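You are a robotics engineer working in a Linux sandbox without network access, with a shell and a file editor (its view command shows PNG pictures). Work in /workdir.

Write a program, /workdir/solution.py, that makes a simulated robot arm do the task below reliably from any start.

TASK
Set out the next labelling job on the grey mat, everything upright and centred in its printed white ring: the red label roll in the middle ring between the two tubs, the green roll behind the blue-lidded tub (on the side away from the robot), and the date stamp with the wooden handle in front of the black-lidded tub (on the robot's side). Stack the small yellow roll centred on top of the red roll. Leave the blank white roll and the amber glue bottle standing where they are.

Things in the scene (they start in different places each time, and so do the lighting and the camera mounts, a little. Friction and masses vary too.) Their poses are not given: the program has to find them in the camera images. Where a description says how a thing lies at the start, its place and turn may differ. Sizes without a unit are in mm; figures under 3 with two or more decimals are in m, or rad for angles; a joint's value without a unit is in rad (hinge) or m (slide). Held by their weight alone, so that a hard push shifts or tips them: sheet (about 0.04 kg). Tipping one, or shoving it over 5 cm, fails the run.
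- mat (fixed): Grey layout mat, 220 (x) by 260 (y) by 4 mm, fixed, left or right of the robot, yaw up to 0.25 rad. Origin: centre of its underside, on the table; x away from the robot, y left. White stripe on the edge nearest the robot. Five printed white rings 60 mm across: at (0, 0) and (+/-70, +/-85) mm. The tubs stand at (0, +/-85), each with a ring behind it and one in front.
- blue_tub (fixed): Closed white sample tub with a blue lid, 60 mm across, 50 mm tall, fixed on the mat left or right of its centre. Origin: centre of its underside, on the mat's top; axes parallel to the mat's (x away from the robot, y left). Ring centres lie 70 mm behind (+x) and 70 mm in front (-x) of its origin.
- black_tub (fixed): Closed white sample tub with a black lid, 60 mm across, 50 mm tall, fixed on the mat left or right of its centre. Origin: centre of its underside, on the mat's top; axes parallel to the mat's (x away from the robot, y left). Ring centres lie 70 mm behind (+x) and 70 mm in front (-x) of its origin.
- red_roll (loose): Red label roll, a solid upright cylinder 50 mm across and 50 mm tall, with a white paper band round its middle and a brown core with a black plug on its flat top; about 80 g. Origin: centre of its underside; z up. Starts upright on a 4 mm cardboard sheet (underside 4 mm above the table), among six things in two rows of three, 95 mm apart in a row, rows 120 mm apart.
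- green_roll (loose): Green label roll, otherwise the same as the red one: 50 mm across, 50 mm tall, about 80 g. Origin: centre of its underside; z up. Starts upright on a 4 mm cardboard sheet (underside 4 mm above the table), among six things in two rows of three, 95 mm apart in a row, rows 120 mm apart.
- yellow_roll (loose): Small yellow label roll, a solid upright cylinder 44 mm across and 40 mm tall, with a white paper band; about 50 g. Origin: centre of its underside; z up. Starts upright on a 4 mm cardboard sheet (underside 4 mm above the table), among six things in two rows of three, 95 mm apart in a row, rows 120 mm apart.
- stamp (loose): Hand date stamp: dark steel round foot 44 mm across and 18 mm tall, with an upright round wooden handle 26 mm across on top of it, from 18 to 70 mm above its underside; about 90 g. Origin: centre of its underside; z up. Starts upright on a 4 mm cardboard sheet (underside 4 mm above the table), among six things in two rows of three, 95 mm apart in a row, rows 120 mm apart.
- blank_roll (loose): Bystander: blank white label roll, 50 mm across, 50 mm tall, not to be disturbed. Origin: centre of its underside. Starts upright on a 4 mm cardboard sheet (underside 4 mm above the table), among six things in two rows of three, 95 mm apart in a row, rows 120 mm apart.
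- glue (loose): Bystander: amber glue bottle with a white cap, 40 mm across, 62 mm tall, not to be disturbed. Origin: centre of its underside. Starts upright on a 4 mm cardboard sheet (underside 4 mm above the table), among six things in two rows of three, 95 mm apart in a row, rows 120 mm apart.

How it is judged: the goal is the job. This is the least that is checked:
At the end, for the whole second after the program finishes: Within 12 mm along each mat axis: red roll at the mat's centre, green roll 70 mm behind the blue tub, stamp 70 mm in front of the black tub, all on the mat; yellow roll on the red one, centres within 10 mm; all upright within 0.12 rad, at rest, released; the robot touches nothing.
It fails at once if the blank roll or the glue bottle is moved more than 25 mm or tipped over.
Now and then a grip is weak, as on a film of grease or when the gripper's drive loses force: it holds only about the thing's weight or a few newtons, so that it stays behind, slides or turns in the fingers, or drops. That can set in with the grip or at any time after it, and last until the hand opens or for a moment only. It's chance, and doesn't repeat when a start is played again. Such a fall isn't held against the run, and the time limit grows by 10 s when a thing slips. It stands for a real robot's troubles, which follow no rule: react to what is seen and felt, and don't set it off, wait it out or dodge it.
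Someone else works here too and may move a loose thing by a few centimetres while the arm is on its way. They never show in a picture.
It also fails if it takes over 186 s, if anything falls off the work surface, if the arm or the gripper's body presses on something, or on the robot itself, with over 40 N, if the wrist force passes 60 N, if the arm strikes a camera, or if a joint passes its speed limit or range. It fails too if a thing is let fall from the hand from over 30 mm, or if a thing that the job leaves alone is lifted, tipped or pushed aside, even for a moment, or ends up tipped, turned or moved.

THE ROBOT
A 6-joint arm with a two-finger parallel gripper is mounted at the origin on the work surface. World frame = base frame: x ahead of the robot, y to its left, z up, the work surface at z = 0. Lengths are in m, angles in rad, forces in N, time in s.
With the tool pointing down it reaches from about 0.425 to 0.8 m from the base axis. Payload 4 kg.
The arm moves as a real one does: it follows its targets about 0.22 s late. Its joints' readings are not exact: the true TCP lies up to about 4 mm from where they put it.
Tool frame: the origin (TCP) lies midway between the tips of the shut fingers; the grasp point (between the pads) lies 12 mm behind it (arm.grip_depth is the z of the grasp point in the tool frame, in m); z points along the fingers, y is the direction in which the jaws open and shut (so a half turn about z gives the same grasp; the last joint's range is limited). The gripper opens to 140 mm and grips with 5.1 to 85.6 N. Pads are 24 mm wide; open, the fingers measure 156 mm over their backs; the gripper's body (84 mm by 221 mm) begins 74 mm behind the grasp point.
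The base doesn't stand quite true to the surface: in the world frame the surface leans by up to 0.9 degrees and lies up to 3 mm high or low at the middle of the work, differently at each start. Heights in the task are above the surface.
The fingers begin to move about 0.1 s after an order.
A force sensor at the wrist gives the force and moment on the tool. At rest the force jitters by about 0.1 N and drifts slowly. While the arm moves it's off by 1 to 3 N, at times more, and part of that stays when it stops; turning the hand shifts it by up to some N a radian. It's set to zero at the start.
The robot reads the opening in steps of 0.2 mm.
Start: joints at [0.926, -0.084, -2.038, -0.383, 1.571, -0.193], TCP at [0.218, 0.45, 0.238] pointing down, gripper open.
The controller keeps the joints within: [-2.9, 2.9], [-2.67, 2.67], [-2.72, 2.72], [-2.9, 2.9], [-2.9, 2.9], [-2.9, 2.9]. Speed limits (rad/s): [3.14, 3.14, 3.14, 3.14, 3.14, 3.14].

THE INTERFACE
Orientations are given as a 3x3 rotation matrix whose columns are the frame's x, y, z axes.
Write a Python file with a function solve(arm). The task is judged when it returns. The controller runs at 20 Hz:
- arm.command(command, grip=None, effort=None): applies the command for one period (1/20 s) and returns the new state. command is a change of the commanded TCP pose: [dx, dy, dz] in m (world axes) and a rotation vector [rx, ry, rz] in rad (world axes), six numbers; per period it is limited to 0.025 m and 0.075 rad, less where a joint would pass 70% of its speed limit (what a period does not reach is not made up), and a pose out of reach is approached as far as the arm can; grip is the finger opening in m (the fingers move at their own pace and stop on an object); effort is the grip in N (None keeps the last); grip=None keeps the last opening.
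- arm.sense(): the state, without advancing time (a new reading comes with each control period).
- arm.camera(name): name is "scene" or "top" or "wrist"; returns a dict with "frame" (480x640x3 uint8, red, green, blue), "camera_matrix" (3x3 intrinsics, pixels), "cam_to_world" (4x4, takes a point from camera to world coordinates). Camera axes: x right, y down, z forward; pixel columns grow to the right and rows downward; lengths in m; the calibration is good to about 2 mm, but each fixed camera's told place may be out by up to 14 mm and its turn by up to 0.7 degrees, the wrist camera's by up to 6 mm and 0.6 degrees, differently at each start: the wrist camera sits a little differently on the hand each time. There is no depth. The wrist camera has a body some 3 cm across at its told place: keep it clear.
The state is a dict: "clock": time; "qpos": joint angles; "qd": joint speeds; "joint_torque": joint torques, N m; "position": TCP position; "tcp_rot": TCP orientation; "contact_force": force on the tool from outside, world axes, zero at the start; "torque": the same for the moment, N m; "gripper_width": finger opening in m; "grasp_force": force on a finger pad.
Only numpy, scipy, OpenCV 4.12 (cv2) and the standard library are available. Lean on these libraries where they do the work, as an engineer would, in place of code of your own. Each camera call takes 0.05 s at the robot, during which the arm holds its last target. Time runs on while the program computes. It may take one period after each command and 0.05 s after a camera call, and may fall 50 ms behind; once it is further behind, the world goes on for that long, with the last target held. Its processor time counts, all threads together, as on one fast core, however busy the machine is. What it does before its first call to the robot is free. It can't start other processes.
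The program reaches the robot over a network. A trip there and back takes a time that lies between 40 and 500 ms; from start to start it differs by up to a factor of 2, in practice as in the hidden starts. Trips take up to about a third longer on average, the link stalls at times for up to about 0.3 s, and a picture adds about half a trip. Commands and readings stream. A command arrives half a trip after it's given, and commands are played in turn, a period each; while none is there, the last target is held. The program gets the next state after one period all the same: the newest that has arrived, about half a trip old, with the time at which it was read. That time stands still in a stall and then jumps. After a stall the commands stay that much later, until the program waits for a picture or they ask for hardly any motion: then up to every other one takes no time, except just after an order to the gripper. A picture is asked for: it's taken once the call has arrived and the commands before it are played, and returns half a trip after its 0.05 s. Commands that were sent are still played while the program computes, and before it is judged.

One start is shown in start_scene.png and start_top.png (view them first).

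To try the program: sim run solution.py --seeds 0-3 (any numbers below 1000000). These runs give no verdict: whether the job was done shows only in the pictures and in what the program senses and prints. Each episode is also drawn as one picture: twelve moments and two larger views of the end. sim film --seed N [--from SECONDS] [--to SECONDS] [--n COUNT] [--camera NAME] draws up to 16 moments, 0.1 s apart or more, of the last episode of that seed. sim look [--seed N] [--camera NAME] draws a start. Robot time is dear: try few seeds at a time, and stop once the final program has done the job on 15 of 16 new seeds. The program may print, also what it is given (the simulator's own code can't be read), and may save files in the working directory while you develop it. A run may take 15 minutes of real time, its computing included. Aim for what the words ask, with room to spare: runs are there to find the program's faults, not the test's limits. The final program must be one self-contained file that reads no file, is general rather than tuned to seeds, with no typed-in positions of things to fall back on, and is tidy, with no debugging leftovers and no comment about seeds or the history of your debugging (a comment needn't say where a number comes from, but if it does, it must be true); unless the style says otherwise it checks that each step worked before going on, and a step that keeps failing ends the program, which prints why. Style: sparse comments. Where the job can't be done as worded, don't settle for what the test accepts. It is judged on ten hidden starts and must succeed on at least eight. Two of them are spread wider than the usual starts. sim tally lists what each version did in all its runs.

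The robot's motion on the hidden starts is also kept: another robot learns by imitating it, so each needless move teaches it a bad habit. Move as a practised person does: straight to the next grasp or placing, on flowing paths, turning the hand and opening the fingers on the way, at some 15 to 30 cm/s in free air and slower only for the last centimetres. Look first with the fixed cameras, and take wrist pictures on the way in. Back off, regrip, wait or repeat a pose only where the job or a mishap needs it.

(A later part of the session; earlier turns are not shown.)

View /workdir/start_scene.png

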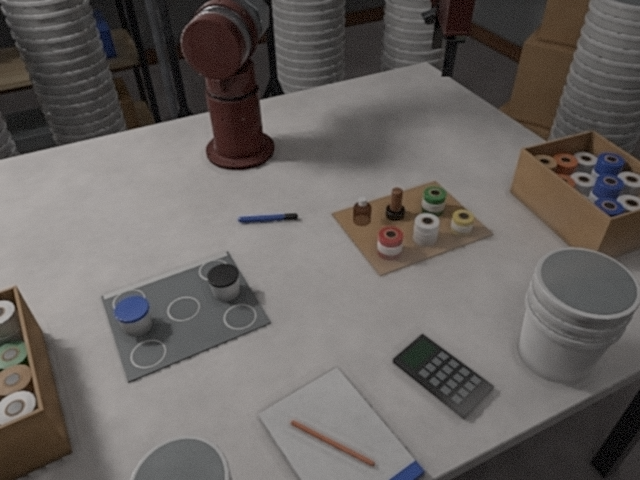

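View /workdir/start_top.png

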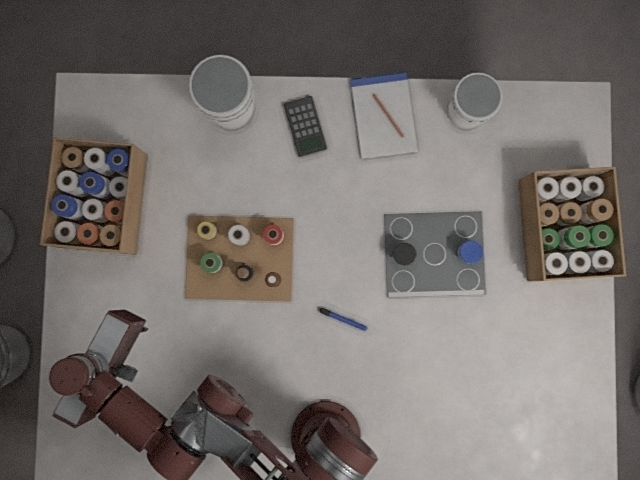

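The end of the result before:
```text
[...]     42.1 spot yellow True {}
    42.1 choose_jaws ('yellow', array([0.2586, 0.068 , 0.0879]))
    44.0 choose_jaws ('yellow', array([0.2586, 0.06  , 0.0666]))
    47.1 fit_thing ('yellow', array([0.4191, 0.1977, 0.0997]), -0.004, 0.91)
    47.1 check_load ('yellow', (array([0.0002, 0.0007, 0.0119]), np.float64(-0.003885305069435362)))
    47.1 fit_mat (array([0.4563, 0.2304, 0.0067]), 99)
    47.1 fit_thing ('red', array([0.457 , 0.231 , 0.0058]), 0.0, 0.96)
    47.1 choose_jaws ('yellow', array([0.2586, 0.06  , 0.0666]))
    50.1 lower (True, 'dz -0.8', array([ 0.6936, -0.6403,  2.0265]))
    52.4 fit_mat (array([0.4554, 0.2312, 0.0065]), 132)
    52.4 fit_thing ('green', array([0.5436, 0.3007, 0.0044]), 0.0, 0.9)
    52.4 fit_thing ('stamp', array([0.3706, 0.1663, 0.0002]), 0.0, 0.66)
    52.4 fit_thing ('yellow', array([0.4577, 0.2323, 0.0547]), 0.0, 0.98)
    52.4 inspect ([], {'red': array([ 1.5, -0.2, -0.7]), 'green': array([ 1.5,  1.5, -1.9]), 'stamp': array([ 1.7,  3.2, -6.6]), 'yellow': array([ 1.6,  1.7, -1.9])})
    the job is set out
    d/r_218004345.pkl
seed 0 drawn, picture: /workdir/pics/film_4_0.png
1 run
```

```bash
cd /workdir; cat > sh.py <<'E'
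import cv2,numpy as np,pickle,sys
R=pickle.load(open(sys.argv[1],'rb'))
w=[]
for n,c,s,i in R['pics']:
    im=c['frame'][...,::-1].copy();cv2.putText(im,'%d %.1f'%(len(w),s['clock']),(5,470),0,.8,(0,255,255),2);w.append(im)
w=[w[int(i)] for i in sys.argv[2:]] or w[2:]
while len(w)%3:w.append(w[0]*0)
im=np.vstack([np.hstack(w[i:i+3]) for i in range(0,len(w),3)])
cv2.imwrite('d/a.png',im)
E
python3 sh.py d/r_218004345.pkl; cat > lg.py <<'E'
import numpy as np,pickle,sys
np.set_printoptions(precision=4,suppress=True,linewidth=200)
R=pickle.load(open(sys.argv[1],'rb'));a,b=map(float,sys.argv[2:4]);k=int(sys.argv[4]) if len(sys.argv)>4 else 1
for c,g,s in R['log'][::k]:
    if a<=s['clock']<=b: print('%.2f'%s['clock'],'v%.3f'%(np.linalg.norm(c[:3])*20),g,s['position'],'%.4f %.1f'%(s['gripper_width'],s['grasp_force']),s['contact_force'].round(1))
E
python3 lg.py d/r_218004345.pkl 4.5 13.6
```

View /workdir/d/a.png

View /workdir/pics/film_4_0.png

```text
4.92 v0.019 0.07400000000000001 [ 0.4327 -0.1131  0.12  ] 0.0740 0.0 [ 0.   0.3 -0.1]
4.97 v0.051 0.07400000000000001 [ 0.4329 -0.1136  0.1199] 0.0740 0.0 [-0.2 -0.  -0.5]
5.03 v0.086 0.07400000000000001 [ 0.4331 -0.114   0.1198] 0.0740 0.0 [-0.2  0.2 -0.4]
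5.14 v0.121 0.07400000000000001 [ 0.4333 -0.1145  0.1197] 0.0740 0.0 [-0.4 -0.  -0.5]
5.19 v0.156 0.07400000000000001 [ 0.4333 -0.1146  0.1197] 0.0740 0.0 [-0.4 -0.2 -0. ]
5.20 v0.190 0.07400000000000001 [ 0.4333 -0.1147  0.1197] 0.0740 0.0 [-0.4 -0.1 -0.2]
5.23 v0.217 0.07400000000000001 [ 0.4333 -0.1147  0.1196] 0.0740 0.0 [-0.2 -0.1  0.1]
5.28 v0.195 0.07400000000000001 [ 0.4333 -0.1148  0.1196] 0.0740 0.0 [-0.2 -0.  -0.1]
5.33 v0.168 0.07400000000000001 [ 0.4333 -0.1149  0.1196] 0.0740 0.0 [-0.2  0.1 -0.1]
5.41 v0.145 0.07400000000000001 [ 0.4333 -0.115   0.1195] 0.0740 0.0 [-0.3  0.3 -0.1]
5.46 v0.125 0.07400000000000001 [ 0.4335 -0.1151  0.1195] 0.0740 0.0 [-0.5  0.1  0. ]
5.51 v0.107 0.07400000000000001 [ 0.4339 -0.1155  0.1195] 0.0740 0.0 [-0.1 -0.1  0.5]
5.58 v0.093 0.07400000000000001 [ 0.4339 -0.1161  0.1178] 0.0740 0.0 [0.  0.2 1.3]
5.62 v0.080 0.07400000000000001 [ 0.4332 -0.1164  0.1146] 0.0740 0.0 [-0.2  0.4  0.8]
5.67 v0.069 0.07400000000000001 [ 0.4318 -0.1167  0.11  ] 0.0740 0.0 [ 0.4 -0.   0.4]
5.72 v0.059 0.07400000000000001 [ 0.4308 -0.1168  0.1062] 0.0740 0.0 [ 0.  -0.7  0.4]
5.77 v0.051 0.07400000000000001 [ 0.4305 -0.1174  0.1016] 0.0740 0.0 [ 0.4 -0.1  1.2]
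5.82 v0.044 0.07400000000000001 [ 0.4301 -0.1184  0.0955] 0.0740 0.0 [ 0.2 -0.8  1.6]
5.83 v0.038 0.07400000000000001 [ 0.4298 -0.1186  0.093 ] 0.0740 0.0 [ 0.8 -0.7  0.6]
5.84 v0.033 0.07400000000000001 [ 0.4296 -0.1186  0.0917] 0.0740 0.0 [ 0.8 -0.7  0.2]
5.89 v0.022 0.07400000000000001 [ 0.4283 -0.1189  0.0836] 0.0740 0.0 [-0.1 -1.2  0.8]
5.94 v0.014 0.07400000000000001 [ 0.4273 -0.1192  0.0755] 0.0740 0.0 [0.8 0.1 0.3]
6.08 v0.000 None [ 0.4257 -0.1197  0.055 ] 0.0740 0.0 [-0.2  0.9 -0.8]
6.13 v0.000 None [ 0.4254 -0.1197  0.049 ] 0.0740 0.0 [-0.8 -0.2 -0.4]
6.14 v0.000 0.0 [ 0.4254 -0.1198  0.048 ] 0.0740 0.0 [-0.6  0.4  0. ]
6.17 v0.000 0.0 [ 0.4253 -0.1198  0.0453] 0.0740 0.0 [-0.4 -0.2  0.2]
6.22 v0.000 0.0 [ 0.4252 -0.1198  0.0404] 0.0740 0.0 [-0.2 -1.3  0. ]
6.27 v0.000 0.0 [ 0.4251 -0.1198  0.0361] 0.0740 0.0 [-0.9 -0.3 -0.5]
6.38 v0.000 0.0 [ 0.4249 -0.1198  0.0284] 0.0740 0.0 [ 0.4 -0.  -0.3]
6.42 v0.000 0.0 [ 0.4247 -0.1197  0.0255] 0.0740 0.0 [-0.8  0.1 -0.6]
6.46 v0.000 0.0 [ 0.4245 -0.1196  0.0239] 0.0740 0.0 [-0.3  0.1 -0.5]
6.46 v0.000 0.0 [ 0.4245 -0.1196  0.0239] 0.0740 0.0 [-0.3  0.1 -0.5]
6.48 v0.000 0.0 [ 0.4245 -0.1196  0.0228] 0.0740 0.0 [-0.6 -0.1 -0.2]
6.53 v0.000 0.0 [ 0.4244 -0.1195  0.0209] 0.0740 0.0 [-0.6 -0.4 -0.2]
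6.58 v0.000 0.0 [ 0.4243 -0.1195  0.0195] 0.0740 0.0 [-0.4  0.1 -0.3]
6.72 v0.000 0.0 [ 0.4243 -0.1195  0.0176] 0.0703 0.0 [ 0.2  0.4 -0.1]
6.78 v0.000 0.0 [ 0.4243 -0.1195  0.0173] 0.0619 0.0 [-0.3  0.3 -0.2]
6.85 v0.000 0.0 [ 0.4244 -0.1195  0.0172] 0.0497 15.0 [-0.7  0.6  1.3]
6.90 v0.018 None [ 0.4245 -0.1195  0.0172] 0.0497 15.0 [-1.3  0.8  2.5]
6.93 v0.050 None [ 0.4245 -0.1195  0.0172] 0.0497 15.0 [-1.2  1.   2.7]
6.93 v0.085 None [ 0.4245 -0.1195  0.0172] 0.0497 15.0 [-1.2  1.   2.7]
6.97 v0.119 None [ 0.4246 -0.1196  0.0172] 0.0497 15.0 [-1.6  0.9  3.2]
7.02 v0.153 None [ 0.4246 -0.1196  0.0172] 0.0497 15.0 [-1.8  1.1  3.9]
7.07 v0.187 None [ 0.4246 -0.1196  0.0171] 0.0497 15.0 [-2.   1.2  4.7]
7.19 v0.208 None [ 0.4246 -0.1196  0.0171] 0.0497 15.0 [-2.3  1.4  6.3]
7.24 v0.178 None [ 0.4246 -0.1196  0.0171] 0.0497 15.0 [-2.3  1.4  6.3]
7.29 v0.150 None [ 0.4246 -0.1196  0.0171] 0.0497 15.0 [-2.5  1.5  6.3]
7.34 v0.136 None [ 0.4246 -0.1196  0.0171] 0.0497 15.0 [-2.2  1.2  6.2]
7.39 v0.134 None [ 0.4245 -0.1196  0.0172] 0.0497 15.0 [0.6 0.2 1. ]
7.41 v0.145 None [ 0.4243 -0.1195  0.0172] 0.0497 15.0 [ 0.3  0.1 -0.1]
7.44 v0.170 None [ 0.4237 -0.1192  0.0172] 0.0497 15.0 [-0.2  0.3 -1.3]
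7.49 v0.204 None [ 0.4229 -0.1187  0.0179] 0.0497 15.0 [-0.2  0.8 -1.5]
7.54 v0.238 None [ 0.4226 -0.1186  0.0203] 0.0497 15.0 [-0.1  0.7 -2.3]
7.62 v0.269 None [ 0.4234 -0.1189  0.0267] 0.0497 15.0 [-0.   0.4 -1.1]
7.67 v0.276 None [ 0.4239 -0.1193  0.0308] 0.0497 15.0 [ 0.   0.2 -1.2]
7.72 v0.276 None [ 0.4232 -0.1191  0.0347] 0.0497 15.0 [-0.3  0.2 -2.3]
7.78 v0.276 None [ 0.4228 -0.1186  0.0422] 0.0497 15.0 [ 0.1  1.  -2.2]
7.83 v0.276 None [ 0.423  -0.1184  0.0495] 0.0497 15.0 [ 0.1  0.  -0.7]
7.90 v0.276 None [ 0.4235 -0.1165  0.0592] 0.0497 15.0 [-0.   0.7  0. ]
7.95 v0.276 None [ 0.424  -0.1143  0.0661] 0.0497 15.0 [-0.7 -0.4  0.2]
8.00 v0.276 None [ 0.4246 -0.1109  0.072 ] 0.0497 15.0 [-0.9 -0.9 -0.2]
8.03 v0.276 None [ 0.4249 -0.1079  0.0754] 0.0497 15.0 [-0.  -1.2 -0.7]
8.06 v0.276 None [ 0.4252 -0.1053  0.0776] 0.0497 15.0 [-0.2 -0.5 -0.8]
8.11 v0.276 None [ 0.426  -0.0991  0.0813] 0.0497 15.0 [-0.5 -1.   0.2]
8.16 v0.276 None [ 0.4273 -0.0916  0.0841] 0.0497 15.0 [-0.8 -1.4 -0.2]
8.22 v0.276 None [ 0.4286 -0.0788  0.0861] 0.0497 15.0 [-0.8 -0.2  0.4]
8.28 v0.276 None [ 0.4296 -0.0676  0.0868] 0.0497 15.0 [ 0.2 -0.5 -0.6]
8.32 v0.276 None [ 0.4308 -0.0557  0.0873] 0.0497 15.0 [-0.1 -2.3  0.2]
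8.36 v0.276 None [ 0.4316 -0.0473  0.0875] 0.0497 15.0 [-0.5 -2.2 -0.4]
8.41 v0.276 None [ 0.4327 -0.0345  0.0875] 0.0497 15.0 [ 0.  -0.8 -0. ]
8.46 v0.276 None [ 0.4336 -0.0212  0.0874] 0.0497 15.0 [-1.3 -0.1 -1. ]
8.53 v0.255 None [ 0.4361 -0.0013  0.088 ] 0.0497 15.0 [ 0.2  1.1 -1.4]
8.58 v0.221 None [0.4376 0.0121 0.0882] 0.0497 15.0 [ 0.1 -0.1 -1.9]
8.63 v0.187 None [0.439  0.0257 0.0882] 0.0497 15.0 [ 0.3 -1.8 -2. ]
8.67 v0.153 None [0.4399 0.0347 0.0882] 0.0497 15.0 [-0.  -1.  -2.1]
8.67 v0.119 None [0.4399 0.0347 0.0882] 0.0497 15.0 [-0.  -1.  -2.1]
8.71 v0.085 None [0.441  0.046  0.0882] 0.0497 15.0 [-0.  -1.4  0.4]
8.76 v0.050 None [0.4425 0.0596 0.0882] 0.0497 15.0 [ 1.9  0.4 -0.7]
8.81 v0.018 None [0.4439 0.0732 0.0882] 0.0497 15.0 [ 0.3  0.3 -1.8]
9.68 v0.018 None [0.4597 0.2296 0.0881] 0.0497 15.0 [ 0.  -0.3 -0.7]
9.73 v0.047 None [0.4599 0.2302 0.0882] 0.0497 15.0 [ 0.  -0.2 -1. ]
9.79 v0.080 None [0.4601 0.2307 0.0882] 0.0497 15.0 [-0.2 -0.1 -0.9]
9.84 v0.112 None [0.4601 0.2309 0.0883] 0.0497 15.0 [ 0.1 -0.1 -0.5]
9.89 v0.145 None [0.4602 0.2312 0.0883] 0.0497 15.0 [-0.3 -0.3 -0.7]
9.95 v0.151 None [0.4602 0.2313 0.0883] 0.0497 15.0 [-0.1 -0.2 -0.5]
10.00 v0.131 None [0.4602 0.2315 0.0884] 0.0497 15.0 [-0.1 -0.3 -0.7]
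10.05 v0.113 None [0.4603 0.2316 0.0884] 0.0497 15.0 [-0.3 -0.1 -0.7]
10.08 v0.098 None [0.4603 0.2316 0.0884] 0.0497 15.0 [-0.2 -0.  -0.6]
10.09 v0.085 None [0.4603 0.2316 0.0884] 0.0497 15.0 [-0.2 -0.1 -0.5]
10.14 v0.074 None [0.4603 0.2317 0.0884] 0.0497 15.0 [-0.1  0.  -0.6]
10.19 v0.064 None [0.4603 0.2317 0.0884] 0.0497 15.0 [-0.   0.1 -0.4]
10.24 v0.055 None [0.4602 0.2317 0.0882] 0.0497 15.0 [-0.4  0.1 -0.4]
10.35 v0.048 None [0.4608 0.2319 0.0865] 0.0497 15.0 [ 0.1 -0.4  0.1]
10.40 v0.041 None [0.4604 0.2316 0.0838] 0.0497 15.0 [-0.2  0.9  0.6]
10.45 v0.036 None [0.4597 0.2308 0.0794] 0.0497 15.0 [-0.3  0.9 -0.5]
10.50 v0.031 None [0.4588 0.2299 0.0739] 0.0497 15.0 [-0.  -0.4  0.4]
10.55 v0.021 None [0.4581 0.2292 0.068 ] 0.0497 15.0 [ 0.2 -0.1 -0.1]
10.59 v0.013 None [0.4577 0.2287 0.063 ] 0.0497 15.0 [-0.   0.1 -0.5]
10.64 v0.000 None [0.4572 0.2283 0.0572] 0.0497 15.0 [ 0.5 -1.5 -0.9]
10.69 v0.000 None [0.457  0.228  0.0518] 0.0497 15.0 [ 0.8 -0.2 -0.2]
10.75 v0.000 None [0.4568 0.2278 0.0461] 0.0497 15.0 [-0.3 -0.8 -0.4]
10.80 v0.000 None [0.4567 0.2277 0.0419] 0.0497 15.0 [-0.8 -0.9 -0.8]
10.85 v0.000 None [0.4566 0.2277 0.0381] 0.0497 15.0 [-0.5 -0.3 -1.5]
10.91 v0.000 None [0.4566 0.2276 0.0343] 0.0497 15.0 [ 0.7 -0.3 -1.3]
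10.96 v0.000 None [0.4567 0.2275 0.0316] 0.0497 15.0 [ 0.7  0.2 -1.4]
11.01 v0.000 None [0.4568 0.2275 0.0292] 0.0497 15.0 [ 0.  -0.1 -1.1]
11.05 v0.000 None [0.4568 0.2274 0.0274] 0.0497 15.0 [ 0.6  0.2 -0.8]
11.10 v0.000 None [0.4567 0.2273 0.0256] 0.0497 15.0 [-0.2 -0.6 -1.3]
11.15 v0.000 None [0.4566 0.2273 0.0241] 0.0497 15.0 [-0.6  0.1 -1.3]
11.19 v0.000 None [0.4566 0.2272 0.0232] 0.0497 15.0 [-0.6  0.3 -1.4]
11.19 v0.000 None [0.4566 0.2272 0.0232] 0.0497 15.0 [-0.6  0.3 -1.4]
11.22 v0.000 None [0.4566 0.2272 0.0228] 0.0497 15.0 [-0.6  0.3 -1.7]
11.27 v0.000 None [0.4566 0.2272 0.0222] 0.0497 15.0 [-0.5  0.  -0.9]
11.32 v0.006 None [0.4567 0.2272 0.0219] 0.0497 15.0 [-0.5 -0.1 -1. ]
11.43 v0.006 None [0.4567 0.2272 0.0215] 0.0497 15.0 [-0.3  0.2 -1.1]
11.48 v0.008 None [0.4567 0.2272 0.0214] 0.0497 15.0 [-0.3  0.2 -1.2]
11.56 v0.002 None [0.4567 0.2272 0.0213] 0.0497 15.0 [-0.3  0.1 -0.8]
11.61 v0.002 None [0.4567 0.2272 0.0212] 0.0497 15.0 [-0.4  0.2 -0.9]
11.66 v0.001 None [0.4567 0.2272 0.0212] 0.0497 15.0 [-0.3  0.1 -0.7]
11.70 v0.001 None [0.4567 0.2272 0.0211] 0.0497 15.0 [-0.2  0.1 -0.9]
11.75 v0.001 None [0.4567 0.2272 0.0211] 0.0497 15.0 [-0.1  0.  -0.8]
11.80 v0.001 None [0.4567 0.2272 0.0211] 0.0497 15.0 [-0.1  0.2 -0.8]
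11.83 v0.001 None [0.4566 0.2272 0.0211] 0.0497 15.0 [-0.2  0.2 -0.9]
11.88 v0.000 None [0.4567 0.2272 0.021 ] 0.0497 15.0 [-0.1  0.1 -0.9]
11.93 v0.001 None [0.4567 0.2272 0.0209] 0.0497 15.0 [ 0.3  0.1 -0.8]
11.97 v0.003 None [0.4566 0.2272 0.0207] 0.0497 15.0 [ 0.2 -0.  -1. ]
12.01 v0.004 None [0.4566 0.2271 0.0205] 0.0497 15.0 [-0.  -0.1 -1.2]
12.06 v0.004 None [0.4565 0.2271 0.0202] 0.0497 15.0 [ 0.   0.2 -1.1]
12.11 v0.005 None [0.4565 0.2271 0.02  ] 0.0497 15.0 [ 0.1  0.1 -0.7]
12.17 v0.004 None [0.4566 0.2271 0.02  ] 0.0497 15.0 [-0.1  0.1 -0.3]
12.22 v0.001 None [0.4566 0.2272 0.02  ] 0.0497 15.0 [-0.4  0.1  0.5]
12.27 v0.001 None [0.4567 0.2272 0.02  ] 0.0497 15.0 [-0.6  0.1  0.9]
12.29 v0.000 None [0.4567 0.2272 0.02  ] 0.0497 15.0 [-0.6  0.2  1.1]
12.32 v0.000 None [0.4567 0.2272 0.02  ] 0.0497 15.0 [-0.6  0.3  1.3]
12.37 v0.000 None [0.4568 0.2272 0.0199] 0.0497 15.0 [-0.7  0.2  1.9]
12.42 v0.000 0.066 [0.4568 0.2272 0.0199] 0.0497 15.0 [-1.   0.3  2. ]
12.53 v0.000 0.066 [0.457  0.2273 0.0199] 0.0497 15.0 [-1.   0.1  3.5]
12.57 v0.000 0.066 [0.4571 0.2273 0.0199] 0.0497 15.0 [-1.2 -0.   4.8]
12.66 v0.000 0.066 [0.4574 0.2274 0.0199] 0.0497 15.0 [-1.5 -0.4  7. ]
12.71 v0.000 0.066 [0.4576 0.2275 0.0199] 0.0497 15.0 [-1.7 -0.5  7.7]
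12.76 v0.000 0.066 [0.4577 0.2275 0.0199] 0.0497 15.0 [-1.9 -0.4  8.3]
12.79 v0.000 0.066 [0.4578 0.2275 0.0199] 0.0497 15.0 [-1.8 -0.2  8.4]
12.84 v0.000 0.066 [0.4579 0.2276 0.0199] 0.0497 15.0 [-1.9 -0.4  8.9]
12.89 v0.000 0.066 [0.4579 0.2276 0.0199] 0.0497 15.0 [-1.9 -0.5  9. ]
12.95 v0.000 0.066 [0.458  0.2276 0.0199] 0.0497 15.0 [-1.9 -0.6  9.1]
13.00 v0.000 0.066 [0.458  0.2276 0.0199] 0.0497 15.0 [-1.8 -0.6  9.2]
13.05 v0.000 0.066 [0.4571 0.2273 0.0189] 0.0545 0.0 [0.2 0.1 0.2]
13.10 v0.019 None [0.4564 0.2271 0.0181] 0.0618 0.0 [-0.5  0.5 -1. ]
13.15 v0.051 None [0.457  0.2272 0.0186] 0.0645 0.0 [0.6 0.2 0.5]
13.20 v0.087 None [0.4568 0.2271 0.0184] 0.0655 0.0 [0.1 0.1 0.3]
13.24 v0.122 None [0.4565 0.2271 0.0181] 0.0658 0.0 [-0.5 -0.1 -0.7]
13.29 v0.157 None [0.4568 0.2272 0.0184] 0.0658 0.0 [ 0.1 -0.1 -0.2]
13.34 v0.192 None [0.4569 0.2271 0.0184] 0.0660 0.0 [-0.  -0.2  0.3]
13.39 v0.193 None [0.4566 0.2271 0.0182] 0.0660 0.0 [-0.3 -0.  -0.3]
13.45 v0.161 None [0.4568 0.2272 0.0184] 0.0660 0.0 [-0.4  0.5  0.4]
13.50 v0.141 0.07400000000000001 [0.4568 0.2271 0.0184] 0.0660 0.0 [-0.3  0.2  0.1]
13.55 v0.135 0.07400000000000001 [0.4566 0.2271 0.0182] 0.0660 0.0 [-0.5  0.4 -0.2]
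```

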